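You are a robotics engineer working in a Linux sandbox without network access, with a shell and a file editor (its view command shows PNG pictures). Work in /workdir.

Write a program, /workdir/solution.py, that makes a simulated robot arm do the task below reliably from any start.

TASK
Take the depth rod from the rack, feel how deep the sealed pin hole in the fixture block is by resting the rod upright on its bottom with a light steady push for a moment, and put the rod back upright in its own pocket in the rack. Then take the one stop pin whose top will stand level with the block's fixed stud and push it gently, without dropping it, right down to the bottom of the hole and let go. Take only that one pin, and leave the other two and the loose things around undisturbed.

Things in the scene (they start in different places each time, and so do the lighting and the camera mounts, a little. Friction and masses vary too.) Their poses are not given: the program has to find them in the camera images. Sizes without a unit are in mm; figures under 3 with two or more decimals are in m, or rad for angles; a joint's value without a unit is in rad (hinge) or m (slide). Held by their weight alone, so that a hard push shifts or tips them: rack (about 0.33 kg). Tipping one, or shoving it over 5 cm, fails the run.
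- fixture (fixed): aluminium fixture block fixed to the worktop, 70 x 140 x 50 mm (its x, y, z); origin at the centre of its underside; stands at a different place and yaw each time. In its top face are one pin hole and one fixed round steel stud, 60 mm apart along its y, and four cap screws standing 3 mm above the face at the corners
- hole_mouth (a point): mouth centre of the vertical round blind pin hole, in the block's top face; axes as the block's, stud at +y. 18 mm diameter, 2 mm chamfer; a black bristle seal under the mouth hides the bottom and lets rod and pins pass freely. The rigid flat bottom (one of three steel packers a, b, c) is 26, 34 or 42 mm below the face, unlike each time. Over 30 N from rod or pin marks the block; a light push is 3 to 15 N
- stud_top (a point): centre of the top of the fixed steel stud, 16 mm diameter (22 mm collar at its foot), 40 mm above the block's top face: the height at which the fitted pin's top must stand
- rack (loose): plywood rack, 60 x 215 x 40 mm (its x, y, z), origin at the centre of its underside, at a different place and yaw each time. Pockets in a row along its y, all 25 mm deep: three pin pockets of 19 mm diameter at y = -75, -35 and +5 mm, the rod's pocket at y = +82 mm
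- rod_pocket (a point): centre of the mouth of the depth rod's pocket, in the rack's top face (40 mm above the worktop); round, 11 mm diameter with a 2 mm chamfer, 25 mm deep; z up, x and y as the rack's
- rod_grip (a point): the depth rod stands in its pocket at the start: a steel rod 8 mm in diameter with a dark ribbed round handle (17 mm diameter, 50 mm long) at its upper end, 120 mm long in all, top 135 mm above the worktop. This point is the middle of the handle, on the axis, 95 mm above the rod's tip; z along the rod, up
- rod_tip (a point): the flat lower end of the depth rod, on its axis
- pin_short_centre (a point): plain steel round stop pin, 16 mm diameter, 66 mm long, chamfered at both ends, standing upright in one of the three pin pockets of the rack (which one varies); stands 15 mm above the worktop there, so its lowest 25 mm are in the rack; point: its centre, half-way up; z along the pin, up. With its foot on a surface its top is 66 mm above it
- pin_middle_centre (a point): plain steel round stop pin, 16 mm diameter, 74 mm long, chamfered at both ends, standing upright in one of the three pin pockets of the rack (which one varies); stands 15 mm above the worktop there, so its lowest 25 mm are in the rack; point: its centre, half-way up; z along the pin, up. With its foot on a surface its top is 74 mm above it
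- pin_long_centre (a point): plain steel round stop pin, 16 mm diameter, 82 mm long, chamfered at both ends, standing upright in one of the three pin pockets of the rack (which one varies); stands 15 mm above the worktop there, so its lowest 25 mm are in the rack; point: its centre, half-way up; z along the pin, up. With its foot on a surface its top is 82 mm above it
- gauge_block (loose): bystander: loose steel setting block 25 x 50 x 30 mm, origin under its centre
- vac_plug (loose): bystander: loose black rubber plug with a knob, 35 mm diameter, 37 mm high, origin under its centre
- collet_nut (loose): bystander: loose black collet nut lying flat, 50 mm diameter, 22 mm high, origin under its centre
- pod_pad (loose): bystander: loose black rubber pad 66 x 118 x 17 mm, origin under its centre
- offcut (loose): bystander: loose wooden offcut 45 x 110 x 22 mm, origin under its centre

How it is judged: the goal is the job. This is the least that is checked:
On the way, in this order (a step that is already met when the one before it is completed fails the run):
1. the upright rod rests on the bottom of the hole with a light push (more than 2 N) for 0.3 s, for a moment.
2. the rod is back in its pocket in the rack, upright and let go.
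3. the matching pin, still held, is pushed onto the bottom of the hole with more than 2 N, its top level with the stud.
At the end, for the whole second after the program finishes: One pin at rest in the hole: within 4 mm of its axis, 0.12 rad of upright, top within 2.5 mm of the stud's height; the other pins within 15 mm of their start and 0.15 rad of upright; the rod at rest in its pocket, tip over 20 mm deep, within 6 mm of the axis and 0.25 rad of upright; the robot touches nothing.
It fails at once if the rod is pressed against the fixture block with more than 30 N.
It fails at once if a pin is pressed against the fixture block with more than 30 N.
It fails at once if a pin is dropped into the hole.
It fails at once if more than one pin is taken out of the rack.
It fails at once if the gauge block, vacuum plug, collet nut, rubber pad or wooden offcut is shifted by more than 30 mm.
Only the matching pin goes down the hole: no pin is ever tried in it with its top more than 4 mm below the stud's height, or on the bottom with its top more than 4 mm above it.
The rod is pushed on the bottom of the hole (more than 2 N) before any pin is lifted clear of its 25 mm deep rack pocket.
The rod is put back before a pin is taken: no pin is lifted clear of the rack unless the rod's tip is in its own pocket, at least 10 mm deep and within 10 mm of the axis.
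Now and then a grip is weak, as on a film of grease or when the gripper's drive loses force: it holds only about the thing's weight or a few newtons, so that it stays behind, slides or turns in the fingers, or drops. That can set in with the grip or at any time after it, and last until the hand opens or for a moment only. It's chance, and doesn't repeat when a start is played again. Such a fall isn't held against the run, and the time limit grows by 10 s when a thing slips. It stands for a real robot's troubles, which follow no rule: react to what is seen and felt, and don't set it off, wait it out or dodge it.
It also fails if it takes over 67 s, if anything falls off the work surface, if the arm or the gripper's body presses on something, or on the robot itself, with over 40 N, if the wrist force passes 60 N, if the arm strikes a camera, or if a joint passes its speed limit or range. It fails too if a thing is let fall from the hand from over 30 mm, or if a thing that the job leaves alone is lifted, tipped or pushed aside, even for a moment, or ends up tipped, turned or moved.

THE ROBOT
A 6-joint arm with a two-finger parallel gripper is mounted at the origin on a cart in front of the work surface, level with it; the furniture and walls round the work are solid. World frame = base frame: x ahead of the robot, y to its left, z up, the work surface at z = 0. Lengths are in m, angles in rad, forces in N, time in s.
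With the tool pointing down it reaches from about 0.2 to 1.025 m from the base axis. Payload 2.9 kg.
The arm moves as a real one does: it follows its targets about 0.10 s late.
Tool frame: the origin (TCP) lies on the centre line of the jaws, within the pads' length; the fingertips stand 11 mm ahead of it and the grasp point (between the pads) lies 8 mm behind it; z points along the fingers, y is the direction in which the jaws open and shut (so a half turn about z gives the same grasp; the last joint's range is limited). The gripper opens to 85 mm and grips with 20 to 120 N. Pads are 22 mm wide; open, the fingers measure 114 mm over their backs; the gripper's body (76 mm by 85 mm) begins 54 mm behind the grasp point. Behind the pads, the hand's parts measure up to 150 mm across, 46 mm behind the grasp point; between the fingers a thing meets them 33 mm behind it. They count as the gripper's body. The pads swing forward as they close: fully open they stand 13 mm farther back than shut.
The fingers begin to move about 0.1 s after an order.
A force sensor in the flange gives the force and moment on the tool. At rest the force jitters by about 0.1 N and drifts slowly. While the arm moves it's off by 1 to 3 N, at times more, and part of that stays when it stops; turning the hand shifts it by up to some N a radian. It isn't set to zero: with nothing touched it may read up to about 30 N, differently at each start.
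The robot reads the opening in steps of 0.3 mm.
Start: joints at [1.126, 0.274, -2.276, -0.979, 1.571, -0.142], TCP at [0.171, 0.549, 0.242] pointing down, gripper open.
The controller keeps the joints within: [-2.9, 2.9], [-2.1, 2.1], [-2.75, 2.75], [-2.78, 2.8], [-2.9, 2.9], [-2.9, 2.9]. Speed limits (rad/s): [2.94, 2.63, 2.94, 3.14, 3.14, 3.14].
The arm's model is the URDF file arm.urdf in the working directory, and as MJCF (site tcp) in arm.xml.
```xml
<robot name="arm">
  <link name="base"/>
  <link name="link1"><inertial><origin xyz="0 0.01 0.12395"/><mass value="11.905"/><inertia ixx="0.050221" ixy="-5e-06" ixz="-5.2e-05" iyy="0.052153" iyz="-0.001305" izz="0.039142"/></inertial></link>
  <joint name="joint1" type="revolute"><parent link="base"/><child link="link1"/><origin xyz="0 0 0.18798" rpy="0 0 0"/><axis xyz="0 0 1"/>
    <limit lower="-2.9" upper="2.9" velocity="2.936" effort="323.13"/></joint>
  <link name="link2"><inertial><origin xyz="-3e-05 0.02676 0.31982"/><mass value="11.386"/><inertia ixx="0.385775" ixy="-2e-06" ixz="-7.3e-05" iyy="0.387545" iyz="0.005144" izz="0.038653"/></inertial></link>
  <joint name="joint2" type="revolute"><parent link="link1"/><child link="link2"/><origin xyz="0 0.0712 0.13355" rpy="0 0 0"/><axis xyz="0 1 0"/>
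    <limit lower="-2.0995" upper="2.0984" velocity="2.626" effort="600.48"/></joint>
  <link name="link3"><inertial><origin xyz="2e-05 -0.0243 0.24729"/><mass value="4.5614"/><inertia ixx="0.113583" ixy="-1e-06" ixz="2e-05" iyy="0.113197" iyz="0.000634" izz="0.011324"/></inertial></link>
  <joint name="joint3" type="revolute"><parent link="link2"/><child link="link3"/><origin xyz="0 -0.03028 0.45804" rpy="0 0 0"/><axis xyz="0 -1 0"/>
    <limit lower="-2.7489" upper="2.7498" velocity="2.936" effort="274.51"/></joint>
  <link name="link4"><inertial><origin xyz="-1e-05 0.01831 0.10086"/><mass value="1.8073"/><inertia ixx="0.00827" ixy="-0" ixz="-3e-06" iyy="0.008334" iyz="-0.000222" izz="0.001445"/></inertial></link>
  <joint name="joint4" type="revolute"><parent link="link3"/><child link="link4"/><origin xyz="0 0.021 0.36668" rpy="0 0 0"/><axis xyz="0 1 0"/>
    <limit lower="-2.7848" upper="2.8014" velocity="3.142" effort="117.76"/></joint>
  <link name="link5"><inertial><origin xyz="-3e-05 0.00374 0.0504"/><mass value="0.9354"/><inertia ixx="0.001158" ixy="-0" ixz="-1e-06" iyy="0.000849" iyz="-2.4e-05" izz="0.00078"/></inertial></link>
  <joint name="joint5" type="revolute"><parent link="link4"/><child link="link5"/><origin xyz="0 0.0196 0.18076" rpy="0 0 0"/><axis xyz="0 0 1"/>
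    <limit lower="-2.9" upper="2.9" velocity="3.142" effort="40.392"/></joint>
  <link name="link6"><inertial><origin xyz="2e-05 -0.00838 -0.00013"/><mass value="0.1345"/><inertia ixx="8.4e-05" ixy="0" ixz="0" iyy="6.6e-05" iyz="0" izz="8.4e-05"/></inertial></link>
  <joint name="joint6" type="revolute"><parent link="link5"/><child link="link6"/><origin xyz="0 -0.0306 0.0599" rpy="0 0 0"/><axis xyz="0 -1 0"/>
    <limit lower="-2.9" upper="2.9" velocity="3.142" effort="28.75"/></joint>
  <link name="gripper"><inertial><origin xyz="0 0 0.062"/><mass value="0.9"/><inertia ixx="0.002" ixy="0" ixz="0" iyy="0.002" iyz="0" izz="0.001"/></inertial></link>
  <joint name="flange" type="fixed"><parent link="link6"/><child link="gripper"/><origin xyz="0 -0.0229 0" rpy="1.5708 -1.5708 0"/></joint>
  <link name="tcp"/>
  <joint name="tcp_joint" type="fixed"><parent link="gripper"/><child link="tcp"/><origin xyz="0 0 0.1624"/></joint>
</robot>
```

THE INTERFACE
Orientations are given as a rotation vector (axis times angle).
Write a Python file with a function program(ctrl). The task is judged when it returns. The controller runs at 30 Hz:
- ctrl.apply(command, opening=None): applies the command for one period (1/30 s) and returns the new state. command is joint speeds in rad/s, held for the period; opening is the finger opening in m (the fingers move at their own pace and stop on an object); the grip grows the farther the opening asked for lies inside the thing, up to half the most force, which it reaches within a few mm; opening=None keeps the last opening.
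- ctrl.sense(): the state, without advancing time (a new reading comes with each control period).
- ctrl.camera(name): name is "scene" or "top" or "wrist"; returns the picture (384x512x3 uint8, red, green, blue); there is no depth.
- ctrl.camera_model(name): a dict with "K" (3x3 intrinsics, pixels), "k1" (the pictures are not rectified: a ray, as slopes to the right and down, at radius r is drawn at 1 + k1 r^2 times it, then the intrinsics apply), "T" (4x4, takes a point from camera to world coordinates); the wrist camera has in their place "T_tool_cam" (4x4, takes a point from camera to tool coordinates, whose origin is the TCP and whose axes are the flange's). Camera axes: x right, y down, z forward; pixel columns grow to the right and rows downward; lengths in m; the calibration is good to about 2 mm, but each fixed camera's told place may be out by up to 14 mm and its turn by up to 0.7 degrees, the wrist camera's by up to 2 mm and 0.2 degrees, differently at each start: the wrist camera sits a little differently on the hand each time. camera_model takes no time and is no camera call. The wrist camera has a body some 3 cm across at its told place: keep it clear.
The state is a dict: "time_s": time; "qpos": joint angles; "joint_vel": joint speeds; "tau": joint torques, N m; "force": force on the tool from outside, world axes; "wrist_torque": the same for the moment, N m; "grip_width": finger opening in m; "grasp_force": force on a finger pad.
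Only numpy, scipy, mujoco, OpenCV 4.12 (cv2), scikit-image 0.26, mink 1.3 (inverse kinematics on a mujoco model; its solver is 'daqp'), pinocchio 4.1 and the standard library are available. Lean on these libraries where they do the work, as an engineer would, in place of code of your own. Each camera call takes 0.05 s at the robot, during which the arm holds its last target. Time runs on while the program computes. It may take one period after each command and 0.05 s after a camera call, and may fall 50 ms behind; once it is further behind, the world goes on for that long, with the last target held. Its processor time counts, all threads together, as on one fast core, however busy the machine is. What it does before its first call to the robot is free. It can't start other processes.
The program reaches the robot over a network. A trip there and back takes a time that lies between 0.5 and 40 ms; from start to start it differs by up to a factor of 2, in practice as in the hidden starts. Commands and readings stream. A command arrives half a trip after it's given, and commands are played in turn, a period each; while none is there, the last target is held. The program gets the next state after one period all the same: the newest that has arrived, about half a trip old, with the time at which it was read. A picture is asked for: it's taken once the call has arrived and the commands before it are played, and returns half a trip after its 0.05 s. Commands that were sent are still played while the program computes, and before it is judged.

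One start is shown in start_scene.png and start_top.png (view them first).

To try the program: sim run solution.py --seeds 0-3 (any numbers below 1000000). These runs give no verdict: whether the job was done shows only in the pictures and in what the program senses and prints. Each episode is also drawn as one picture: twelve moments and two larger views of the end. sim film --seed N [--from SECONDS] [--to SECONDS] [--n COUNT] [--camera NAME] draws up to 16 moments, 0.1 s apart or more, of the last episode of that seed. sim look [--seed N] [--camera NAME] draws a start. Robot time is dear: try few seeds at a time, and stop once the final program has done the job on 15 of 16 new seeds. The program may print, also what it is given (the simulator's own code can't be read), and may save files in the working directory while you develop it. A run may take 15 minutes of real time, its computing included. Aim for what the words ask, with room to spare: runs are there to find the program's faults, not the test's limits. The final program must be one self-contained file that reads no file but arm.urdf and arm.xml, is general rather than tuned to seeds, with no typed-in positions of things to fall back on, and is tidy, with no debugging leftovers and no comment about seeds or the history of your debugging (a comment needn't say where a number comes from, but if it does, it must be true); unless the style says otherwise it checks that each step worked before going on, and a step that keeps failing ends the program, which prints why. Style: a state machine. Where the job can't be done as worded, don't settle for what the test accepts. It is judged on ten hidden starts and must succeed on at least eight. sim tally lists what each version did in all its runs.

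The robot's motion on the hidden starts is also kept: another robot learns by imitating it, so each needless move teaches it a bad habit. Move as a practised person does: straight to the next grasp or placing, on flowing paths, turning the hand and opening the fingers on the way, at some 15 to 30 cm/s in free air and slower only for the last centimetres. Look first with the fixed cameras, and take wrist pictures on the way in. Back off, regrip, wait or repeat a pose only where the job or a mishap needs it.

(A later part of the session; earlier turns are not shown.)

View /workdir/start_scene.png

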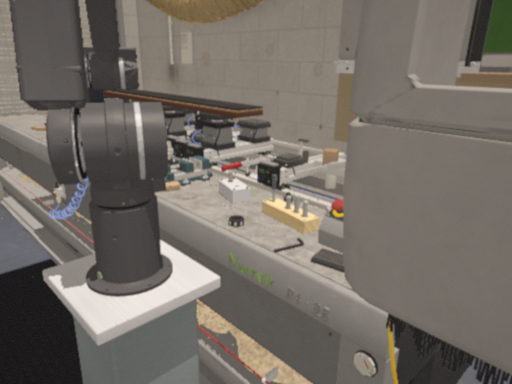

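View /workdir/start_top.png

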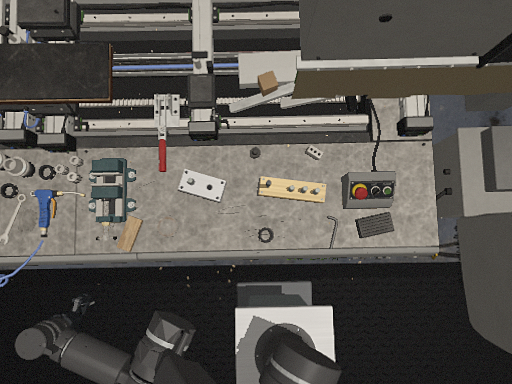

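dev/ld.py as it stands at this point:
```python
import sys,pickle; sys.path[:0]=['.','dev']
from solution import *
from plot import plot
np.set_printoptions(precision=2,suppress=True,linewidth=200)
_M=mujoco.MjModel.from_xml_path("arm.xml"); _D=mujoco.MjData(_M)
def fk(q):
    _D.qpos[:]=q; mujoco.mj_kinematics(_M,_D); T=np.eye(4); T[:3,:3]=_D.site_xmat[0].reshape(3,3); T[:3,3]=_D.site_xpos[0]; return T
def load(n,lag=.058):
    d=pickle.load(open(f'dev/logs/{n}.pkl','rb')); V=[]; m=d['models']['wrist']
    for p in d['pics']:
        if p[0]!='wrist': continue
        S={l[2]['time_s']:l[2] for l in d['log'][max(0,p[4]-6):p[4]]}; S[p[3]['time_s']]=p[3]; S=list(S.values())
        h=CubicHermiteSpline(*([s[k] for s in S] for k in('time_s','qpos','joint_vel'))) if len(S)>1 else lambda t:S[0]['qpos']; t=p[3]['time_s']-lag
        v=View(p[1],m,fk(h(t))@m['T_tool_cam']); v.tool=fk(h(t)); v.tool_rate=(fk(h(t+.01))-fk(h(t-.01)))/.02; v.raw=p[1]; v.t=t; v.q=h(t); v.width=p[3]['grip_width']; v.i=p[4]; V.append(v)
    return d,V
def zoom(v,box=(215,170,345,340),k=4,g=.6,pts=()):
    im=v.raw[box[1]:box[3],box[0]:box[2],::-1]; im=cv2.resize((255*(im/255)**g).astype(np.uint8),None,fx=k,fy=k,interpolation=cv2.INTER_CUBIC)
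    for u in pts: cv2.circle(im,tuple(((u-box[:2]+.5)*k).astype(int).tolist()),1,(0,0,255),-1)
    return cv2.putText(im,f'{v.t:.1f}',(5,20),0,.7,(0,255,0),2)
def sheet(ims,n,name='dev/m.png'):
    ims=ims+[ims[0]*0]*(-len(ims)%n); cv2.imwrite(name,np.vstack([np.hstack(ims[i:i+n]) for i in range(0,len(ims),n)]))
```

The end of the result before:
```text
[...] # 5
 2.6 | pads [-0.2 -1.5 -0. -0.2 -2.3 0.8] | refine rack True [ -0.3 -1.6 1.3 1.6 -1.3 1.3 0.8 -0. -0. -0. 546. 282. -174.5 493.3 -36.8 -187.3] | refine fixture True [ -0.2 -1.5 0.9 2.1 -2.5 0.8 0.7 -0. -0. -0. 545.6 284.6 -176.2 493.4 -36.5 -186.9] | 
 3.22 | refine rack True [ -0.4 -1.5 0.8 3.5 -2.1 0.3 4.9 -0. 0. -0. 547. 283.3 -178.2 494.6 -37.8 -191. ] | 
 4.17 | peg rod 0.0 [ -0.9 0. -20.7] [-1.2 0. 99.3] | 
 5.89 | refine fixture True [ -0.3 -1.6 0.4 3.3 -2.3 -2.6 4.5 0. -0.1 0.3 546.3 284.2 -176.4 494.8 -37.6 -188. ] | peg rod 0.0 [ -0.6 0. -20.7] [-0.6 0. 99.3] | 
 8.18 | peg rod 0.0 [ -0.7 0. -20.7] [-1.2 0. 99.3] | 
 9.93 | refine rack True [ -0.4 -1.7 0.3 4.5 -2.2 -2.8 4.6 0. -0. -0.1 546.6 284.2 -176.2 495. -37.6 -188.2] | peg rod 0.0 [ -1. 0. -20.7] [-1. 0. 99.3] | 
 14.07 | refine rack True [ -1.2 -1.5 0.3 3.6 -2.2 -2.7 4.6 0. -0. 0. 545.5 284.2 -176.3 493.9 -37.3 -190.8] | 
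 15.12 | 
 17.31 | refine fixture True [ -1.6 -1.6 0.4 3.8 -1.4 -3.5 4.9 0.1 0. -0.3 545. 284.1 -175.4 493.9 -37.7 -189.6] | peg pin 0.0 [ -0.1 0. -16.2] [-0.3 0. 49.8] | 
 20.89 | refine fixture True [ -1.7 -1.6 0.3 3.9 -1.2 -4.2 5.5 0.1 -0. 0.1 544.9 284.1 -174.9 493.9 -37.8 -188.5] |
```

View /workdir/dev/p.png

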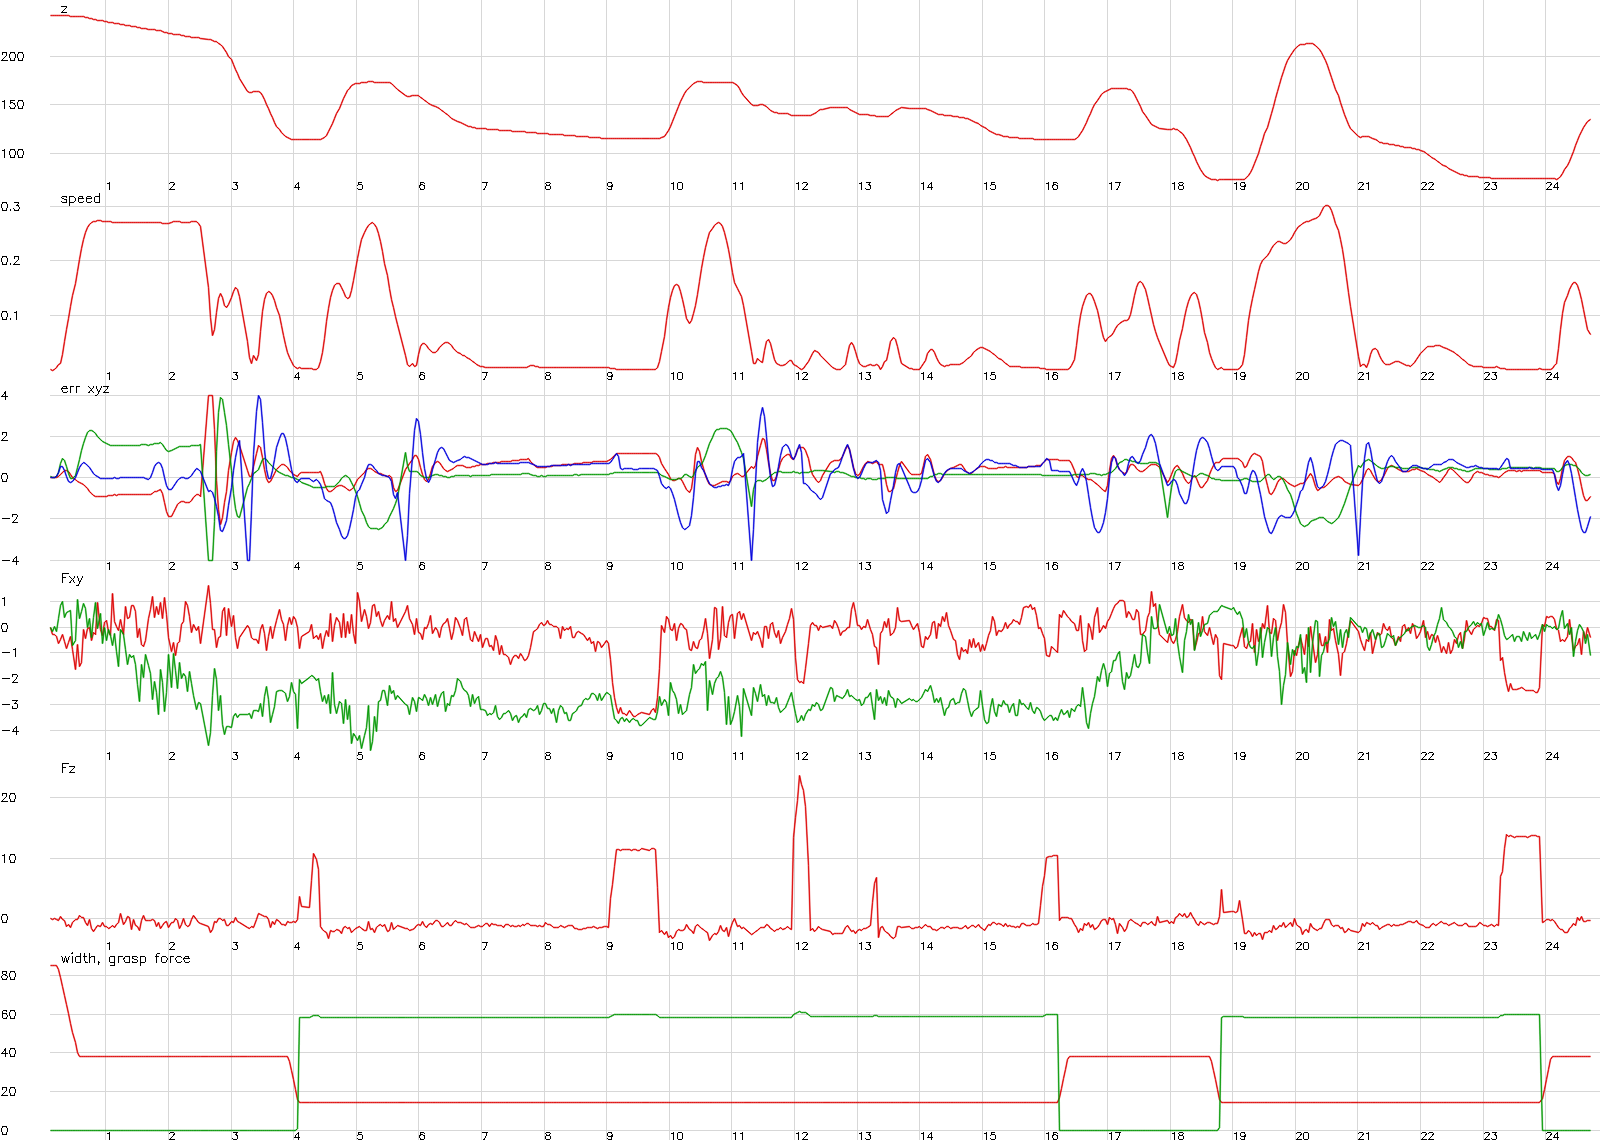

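```bash
cd /workdir; cat > dev/gba.py <<'E'
from ld import *
seeds=[3,4,5]; DS=[load(n) for n in seeds]
names='f cx cy k1 holeY holeZ holeR scrX scrY scrZ scrR fbias rY rZ rR rbias rX'.split()
def parts(g):
    g=dict(zip(names,g*1e-3))
    return [(FIXTURE,np.vstack([face_outline(.035+g['fbias'],.07+g['fbias'],.05),spot_outline((0,HOLE_Y+g['holeY'],.0475+g['holeZ']),.009+g['holeR'],22)]+[spot_outline((a*(.026+g['scrX']),b*(.061+g['scrY']),.052+g['scrZ']),.005+g['scrR'],12) for a,b in CORNERS])),
     (RACK,np.vstack([face_outline(.03+g['rbias'],.1075+g['rbias'],.04)]+[spot_outline((a*(.022+g['rX']),b*(.0995+g['rY']),.0405+g['rZ']),.0042+g['rR'],10) for a,b in CORNERS]))]
S=Scene(); S.model=m=DS[0][0]['models']['wrist']; G=len(names)
def setk(v,g): v.K=m['K'].copy(); v.K[[0,1],[0,1]]*=1+g[0]/100; v.K[:2,2]+=g[1:3]; v.k1=m['k1']+g[3]/100
for sk in ([1e-3]*4,[1,3,3,1]):
  X=np.concatenate([np.zeros(G)]+[[t for t in d['trace'] if t[0]=='refine'][-1][3] for d,V in DS])
  for it in range(2):
    obs=[]
    for k,(d,V) in enumerate(DS):
        x=X[G+16*k:][:16]/1e3
        for v in V:
            setk(v,X)
            for j,(p,O) in enumerate(parts(X[:G])):
                if p is RACK and k<2 and v.t>12+k*1.5: continue
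                N=place([0,0,x[p.index][2]],O[:,3:]); px,ac,r=v.edges(getattr(v,p.channel),place(x[p.index],O[:,:3]),N,np.cross(UP,N),.0025,S.camera(v,x)); ok=(r>2)&(px[:,1]<240)
                if ok.sum()>20: obs.append((k,v,j,ok,px[ok],ac[ok]))
    def res(X):
        P=parts(X[:G]); o=[]
        for k,v,j,ok,px,ac in obs:
            x=X[G+16*k:][:16]/1e3; setk(v,X); p,O=P[j]; o.append(((v.project(place(x[p.index],O[ok,:3]),S.camera(v,x))-px)*ac).sum(1))
        return np.concatenate(o)
    sig=np.r_[sk,np.ones(G-4),np.tile([2]*3+[10]*4+[1e-3]*3+[1e6]*6,len(DS))]
    X=least_squares(lambda X:np.r_[np.sign(e:=res(X)/.4)*np.sqrt(np.log1p(e*e)),X/sig],X,max_nfev=15,x_scale=sig.clip(0,3)).x
  print(dict(zip(names,X[:G].round(2).tolist())),np.median(abs(res(X)))); print(X[G:].reshape(-1,16))
  if sk[0]<1: np.save('dev/X.npy',X[G:].reshape(-1,16))
ims=[]
for k,(d,V) in enumerate(DS):
    for v in V[2:6]: ims.append(zoom(v))
sheet(ims[4:],4)
E
python dev/gba.py
```

View /workdir/dev/m.png

```text
{'f': -0.0, 'cx': -0.0, 'cy': -0.0, 'k1': 0.0, 'holeY': 0.05, 'holeZ': 0.15, 'holeR': -0.28, 'scrX': 0.0, 'scrY': 0.06, 'scrZ': -0.77, 'scrR': -0.08, 'fbias': 0.17, 'rY': -0.43, 'rZ': 0.22, 'rR': -0.09, 'rbias': 0.19, 'rX': 0.01} 0.16575803860906455
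[[   0.1    -1.22    1.27    2.76   -0.49   -5.61    6.9     0.      0.     -0.    487.28  238.52   64.71  496.93  -34.84 -137.02]
 [  -0.19   -0.57   -0.39    2.91   -3.39   -4.94   -0.58    0.      0.      0.    555.8   260.42 -335.48  532.77  -38.09 -130.95]
 [  -0.88   -1.59   -0.26    1.32   -1.8    -8.12    7.26    0.      0.      0.    544.82  284.39 -171.62  494.09  -37.6  -182.89]]
{'f': -0.21, 'cx': -0.33, 'cy': -0.04, 'k1': 0.19, 'holeY': 0.04, 'holeZ': 0.14, 'holeR': -0.28, 'scrX': 0.01, 'scrY': 0.07, 'scrZ': -0.75, 'scrR': -0.08, 'fbias': 0.18, 'rY': -0.42, 'rZ': 0.17, 'rR': -0.09, 'rbias': 0.19, 'rX': 0.0} 0.16814713200461995
[[  -0.03   -1.38    1.59    3.     -0.75   -5.61    6.69    0.      0.     -0.    487.28  238.52   64.8   496.93  -34.85 -136.86]
 [  -0.3    -0.67   -0.09    3.12   -3.91   -4.9    -0.7     0.      0.      0.    555.82  260.43 -335.36  532.77  -38.11 -131.02]
 [  -0.9    -1.68    0.13    1.03   -2.36   -8.07    7.25    0.      0.      0.    544.83  284.38 -171.54  494.06  -37.61 -183.11]]
```

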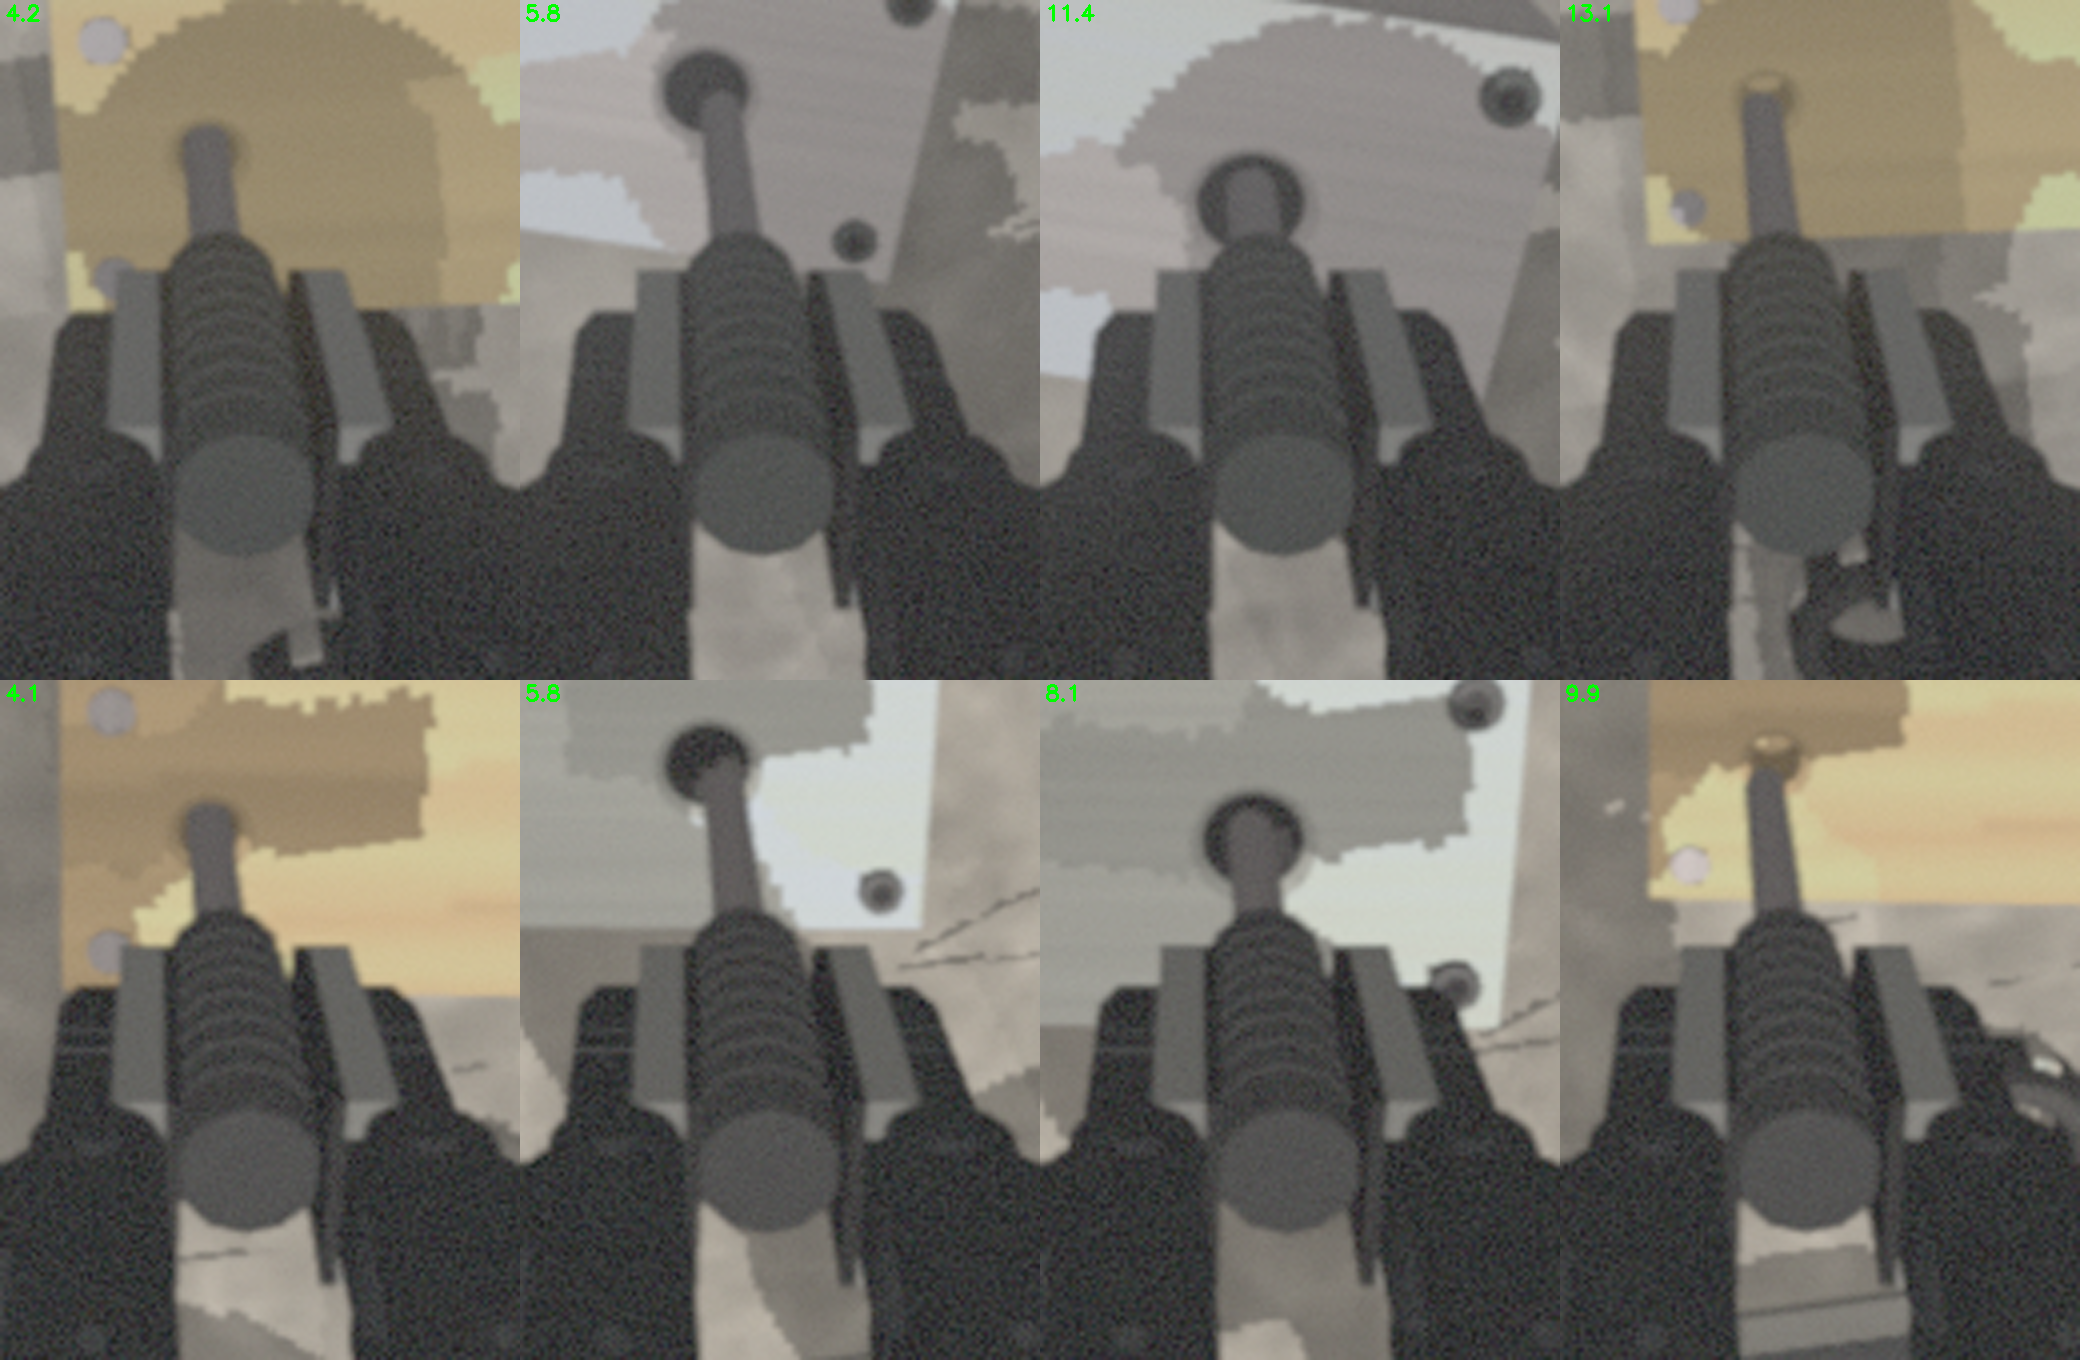

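```bash
cd /workdir; cat > dev/a4.py <<'E'
from ld import *
X=np.load('dev/X.npy')/1e3; S=Scene()
for k,(n,Lp) in enumerate(((3,.074),(4,.082),(5,.066))):
    d,V=load(n); S.model=d['models']['wrist']; S.x=X[k]; mt=S.mount(X[k]); sh=np.arange(-30,31)*1e-4
    for peg,vs,rims in ((Peg('rod',[(0,.12,.004)],0,None),V[2:6],[(0,.008,-1),(0,.008,1),(.046,.008,1),(.12,.004,1)]),(Peg('pin',[(0,Lp,.008)],0,None),V[-3:-1],[(0,.0075,-1),(0,.0075,1),(Lp-.001,.008,1)])):
        v=vs[0]; tops=[np.linalg.solve(v.tool,np.r_[S.point(RACK,y,.015+peg.length),1])[:3] for y in(*PIN_POCKETS_Y,ROD_POCKET_Y)]; t=min(tops,key=np.linalg.norm); peg.top=t*[1,0,1]; print(n,peg.name,t*1e3,'tilt',v.tool[2,:2]*1e3)
        for v in vs:
            C=[peg._rim_contrast(v,mt,*r,sh,np.zeros(1))[:,0] for r in rims]; print('  ',np.array([sh[c.argmax()] for c in C])*1e3,np.array([c.max() for c in C]),np.array([np.median(c) for c in C]))
E
python dev/a4.py
```

```text
3 rod [ -0.48   0.59 -21.06] tilt [ 0.39 -0.07]
   [ 0.7 -0.6  0.7  1.8] [0.66 0.43 0.84 0.15] [0.42 0.32 0.54 0.1 ]
   [ 0.7 -0.6  0.7 -0.1] [0.86 0.43 0.85 0.84] [0.62 0.3  0.57 0.64]
   [ 0.4 -0.2  0.4 -2.9] [0.82 0.45 0.83 0.18] [0.62 0.3  0.47 0.13]
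   [ 0.4 -0.2  0.7 -0.3] [0.67 0.44 0.81 0.61] [0.36 0.33 0.52 0.42]
3 pin [ -0.34  -0.76 -16.44] tilt [-0.18  2.37]
   [1.2 1.6 3. ] [0.74 0.63 0.16] [0.61 0.41 0.11]
   [ 1.2  1.6 -0.1] [0.71 0.6  0.79] [0.52 0.4  0.49]
4 rod [ -1.09   0.43 -20.92] tilt [ 0.7  -0.05]
   [ 0.3 -0.3  0.8 -2.3] [0.54 0.67 0.85 0.19] [0.39 0.34 0.61 0.1 ]
   [ 1.2 -0.2  0.8 -0.3] [0.85 0.64 0.87 0.68] [0.51 0.32 0.65 0.42]
   [ 1.2 -0.1  0.5 -3. ] [0.82 0.64 0.79 0.16] [0.55 0.31 0.53 0.1 ]
   [ 1.4 -0.3  0.9 -0.2] [0.6  0.66 0.84 0.71] [0.48 0.31 0.62 0.5 ]
4 pin [ -0.12  -0.95 -16.55] tilt [-0.36  2.25]
   [1.3 1.8 3. ] [0.77 0.8  0.5 ] [0.56 0.57 0.16]
   [ 1.7  1.9 -0.3] [0.72 0.79 0.63] [0.62 0.55 0.41]
5 rod [ -1.52   0.07 -20.72] tilt [ 1.07 -0.11]
   [ 1.1 -0.4  0.6 -0.1] [0.89 0.71 0.91 0.4 ] [0.71 0.35 0.76 0.28]
   [ 0.8 -0.5  0.8  2.1] [0.72 0.71 0.88 0.63] [0.58 0.36 0.75 0.52]
   [ 1.4 -0.3  0.7 -3. ] [0.66 0.7  0.9  0.64] [0.48 0.33 0.74 0.14]
   [ 1.1 -0.4  0.8  3. ] [0.89 0.71 0.9  0.66] [0.81 0.33 0.77 0.59]
5 pin [ -0.37  -0.87 -16.18] tilt [-0.12  2.8 ]
   [ 1.1  1.4 -3. ] [0.8  0.86 0.27] [0.62 0.66 0.14]
   [ 1.7  1.5 -1.1] [0.71 0.84 0.73] [0.61 0.63 0.56]
```

```bash
cd /workdir; cat > dev/a5.py <<'E'
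from ld import *
X=np.load('dev/X.npy')/1e3; S=Scene(); ims=[]
def tri(vs,c):
    g=np.mgrid[-8:9,-8:9,-8:9].reshape(3,-1).T*[2.5e-4,2.5e-4,5e-4]; sc=0; N=ring(24)
    for v in vs:
        a,b=(v.sample(v.rgb,(c+g)[:,None]+r*N,S.camera(v,S.x)) for r in(.0068,.008)); e=np.linalg.norm(a-b,axis=2); sc=sc+(e/(e+25)).mean(1)
    return g[sc.argmax()]*1e3
for k,(n,o,Lp) in enumerate(((3,(2,0,1),.074),(4,(1,2,0),.082),(5,(1,2,0),.066))):
    d,V=load(n); S.model=d['models']['wrist']; S.x=X[k]
    print(n,*[tri(V[:3]+[V[-4]],S.point(RACK,y,.015+PIN_LENGTHS[j])) for y,j in zip(PIN_POCKETS_Y,o)],'final',tri([V[-1]],S.point(FIXTURE,HOLE_Y,.09)),'stud',tri([V[0],V[3],V[-2],V[-1]],S.point(FIXTURE,STUD_Y,.09)))
    y=PIN_POCKETS_Y[o.index(list(PIN_LENGTHS.round(3)).index(Lp))]
    if k: ims+=[zoom(v,pts=v.project(c+.0075*ring(12),S.camera(v,S.x))) for v,c in zip(V[-4:],[S.point(RACK,y,.015+Lp)]*2+[S.point(FIXTURE,HOLE_Y,.048),S.point(FIXTURE,HOLE_Y,.09)])]
sheet(ims,4)
E
python dev/a5.py
```

View /workdir/dev/m.png

```text
3 [ 0.  1. -1.] [ 0.   0.5 -0.5] [ 0.25  0.5  -0.5 ] final [0.25 2.   2.  ] stud [ 0.25 -0.25  0.5 ]
4 [0.25 1.5  0.  ] [ 0.25 -0.25 -2.  ] [1.   0.75 0.5 ] final [0.  2.  3.5] stud [0.5 0.  0.5]
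5 [-0.25  0.25 -1.  ] [ 0.75  0.25 -0.5 ] [0.75 0.75 0.5 ] final [0. 2. 3.] stud [ 0.25 -0.25  1.  ]
```

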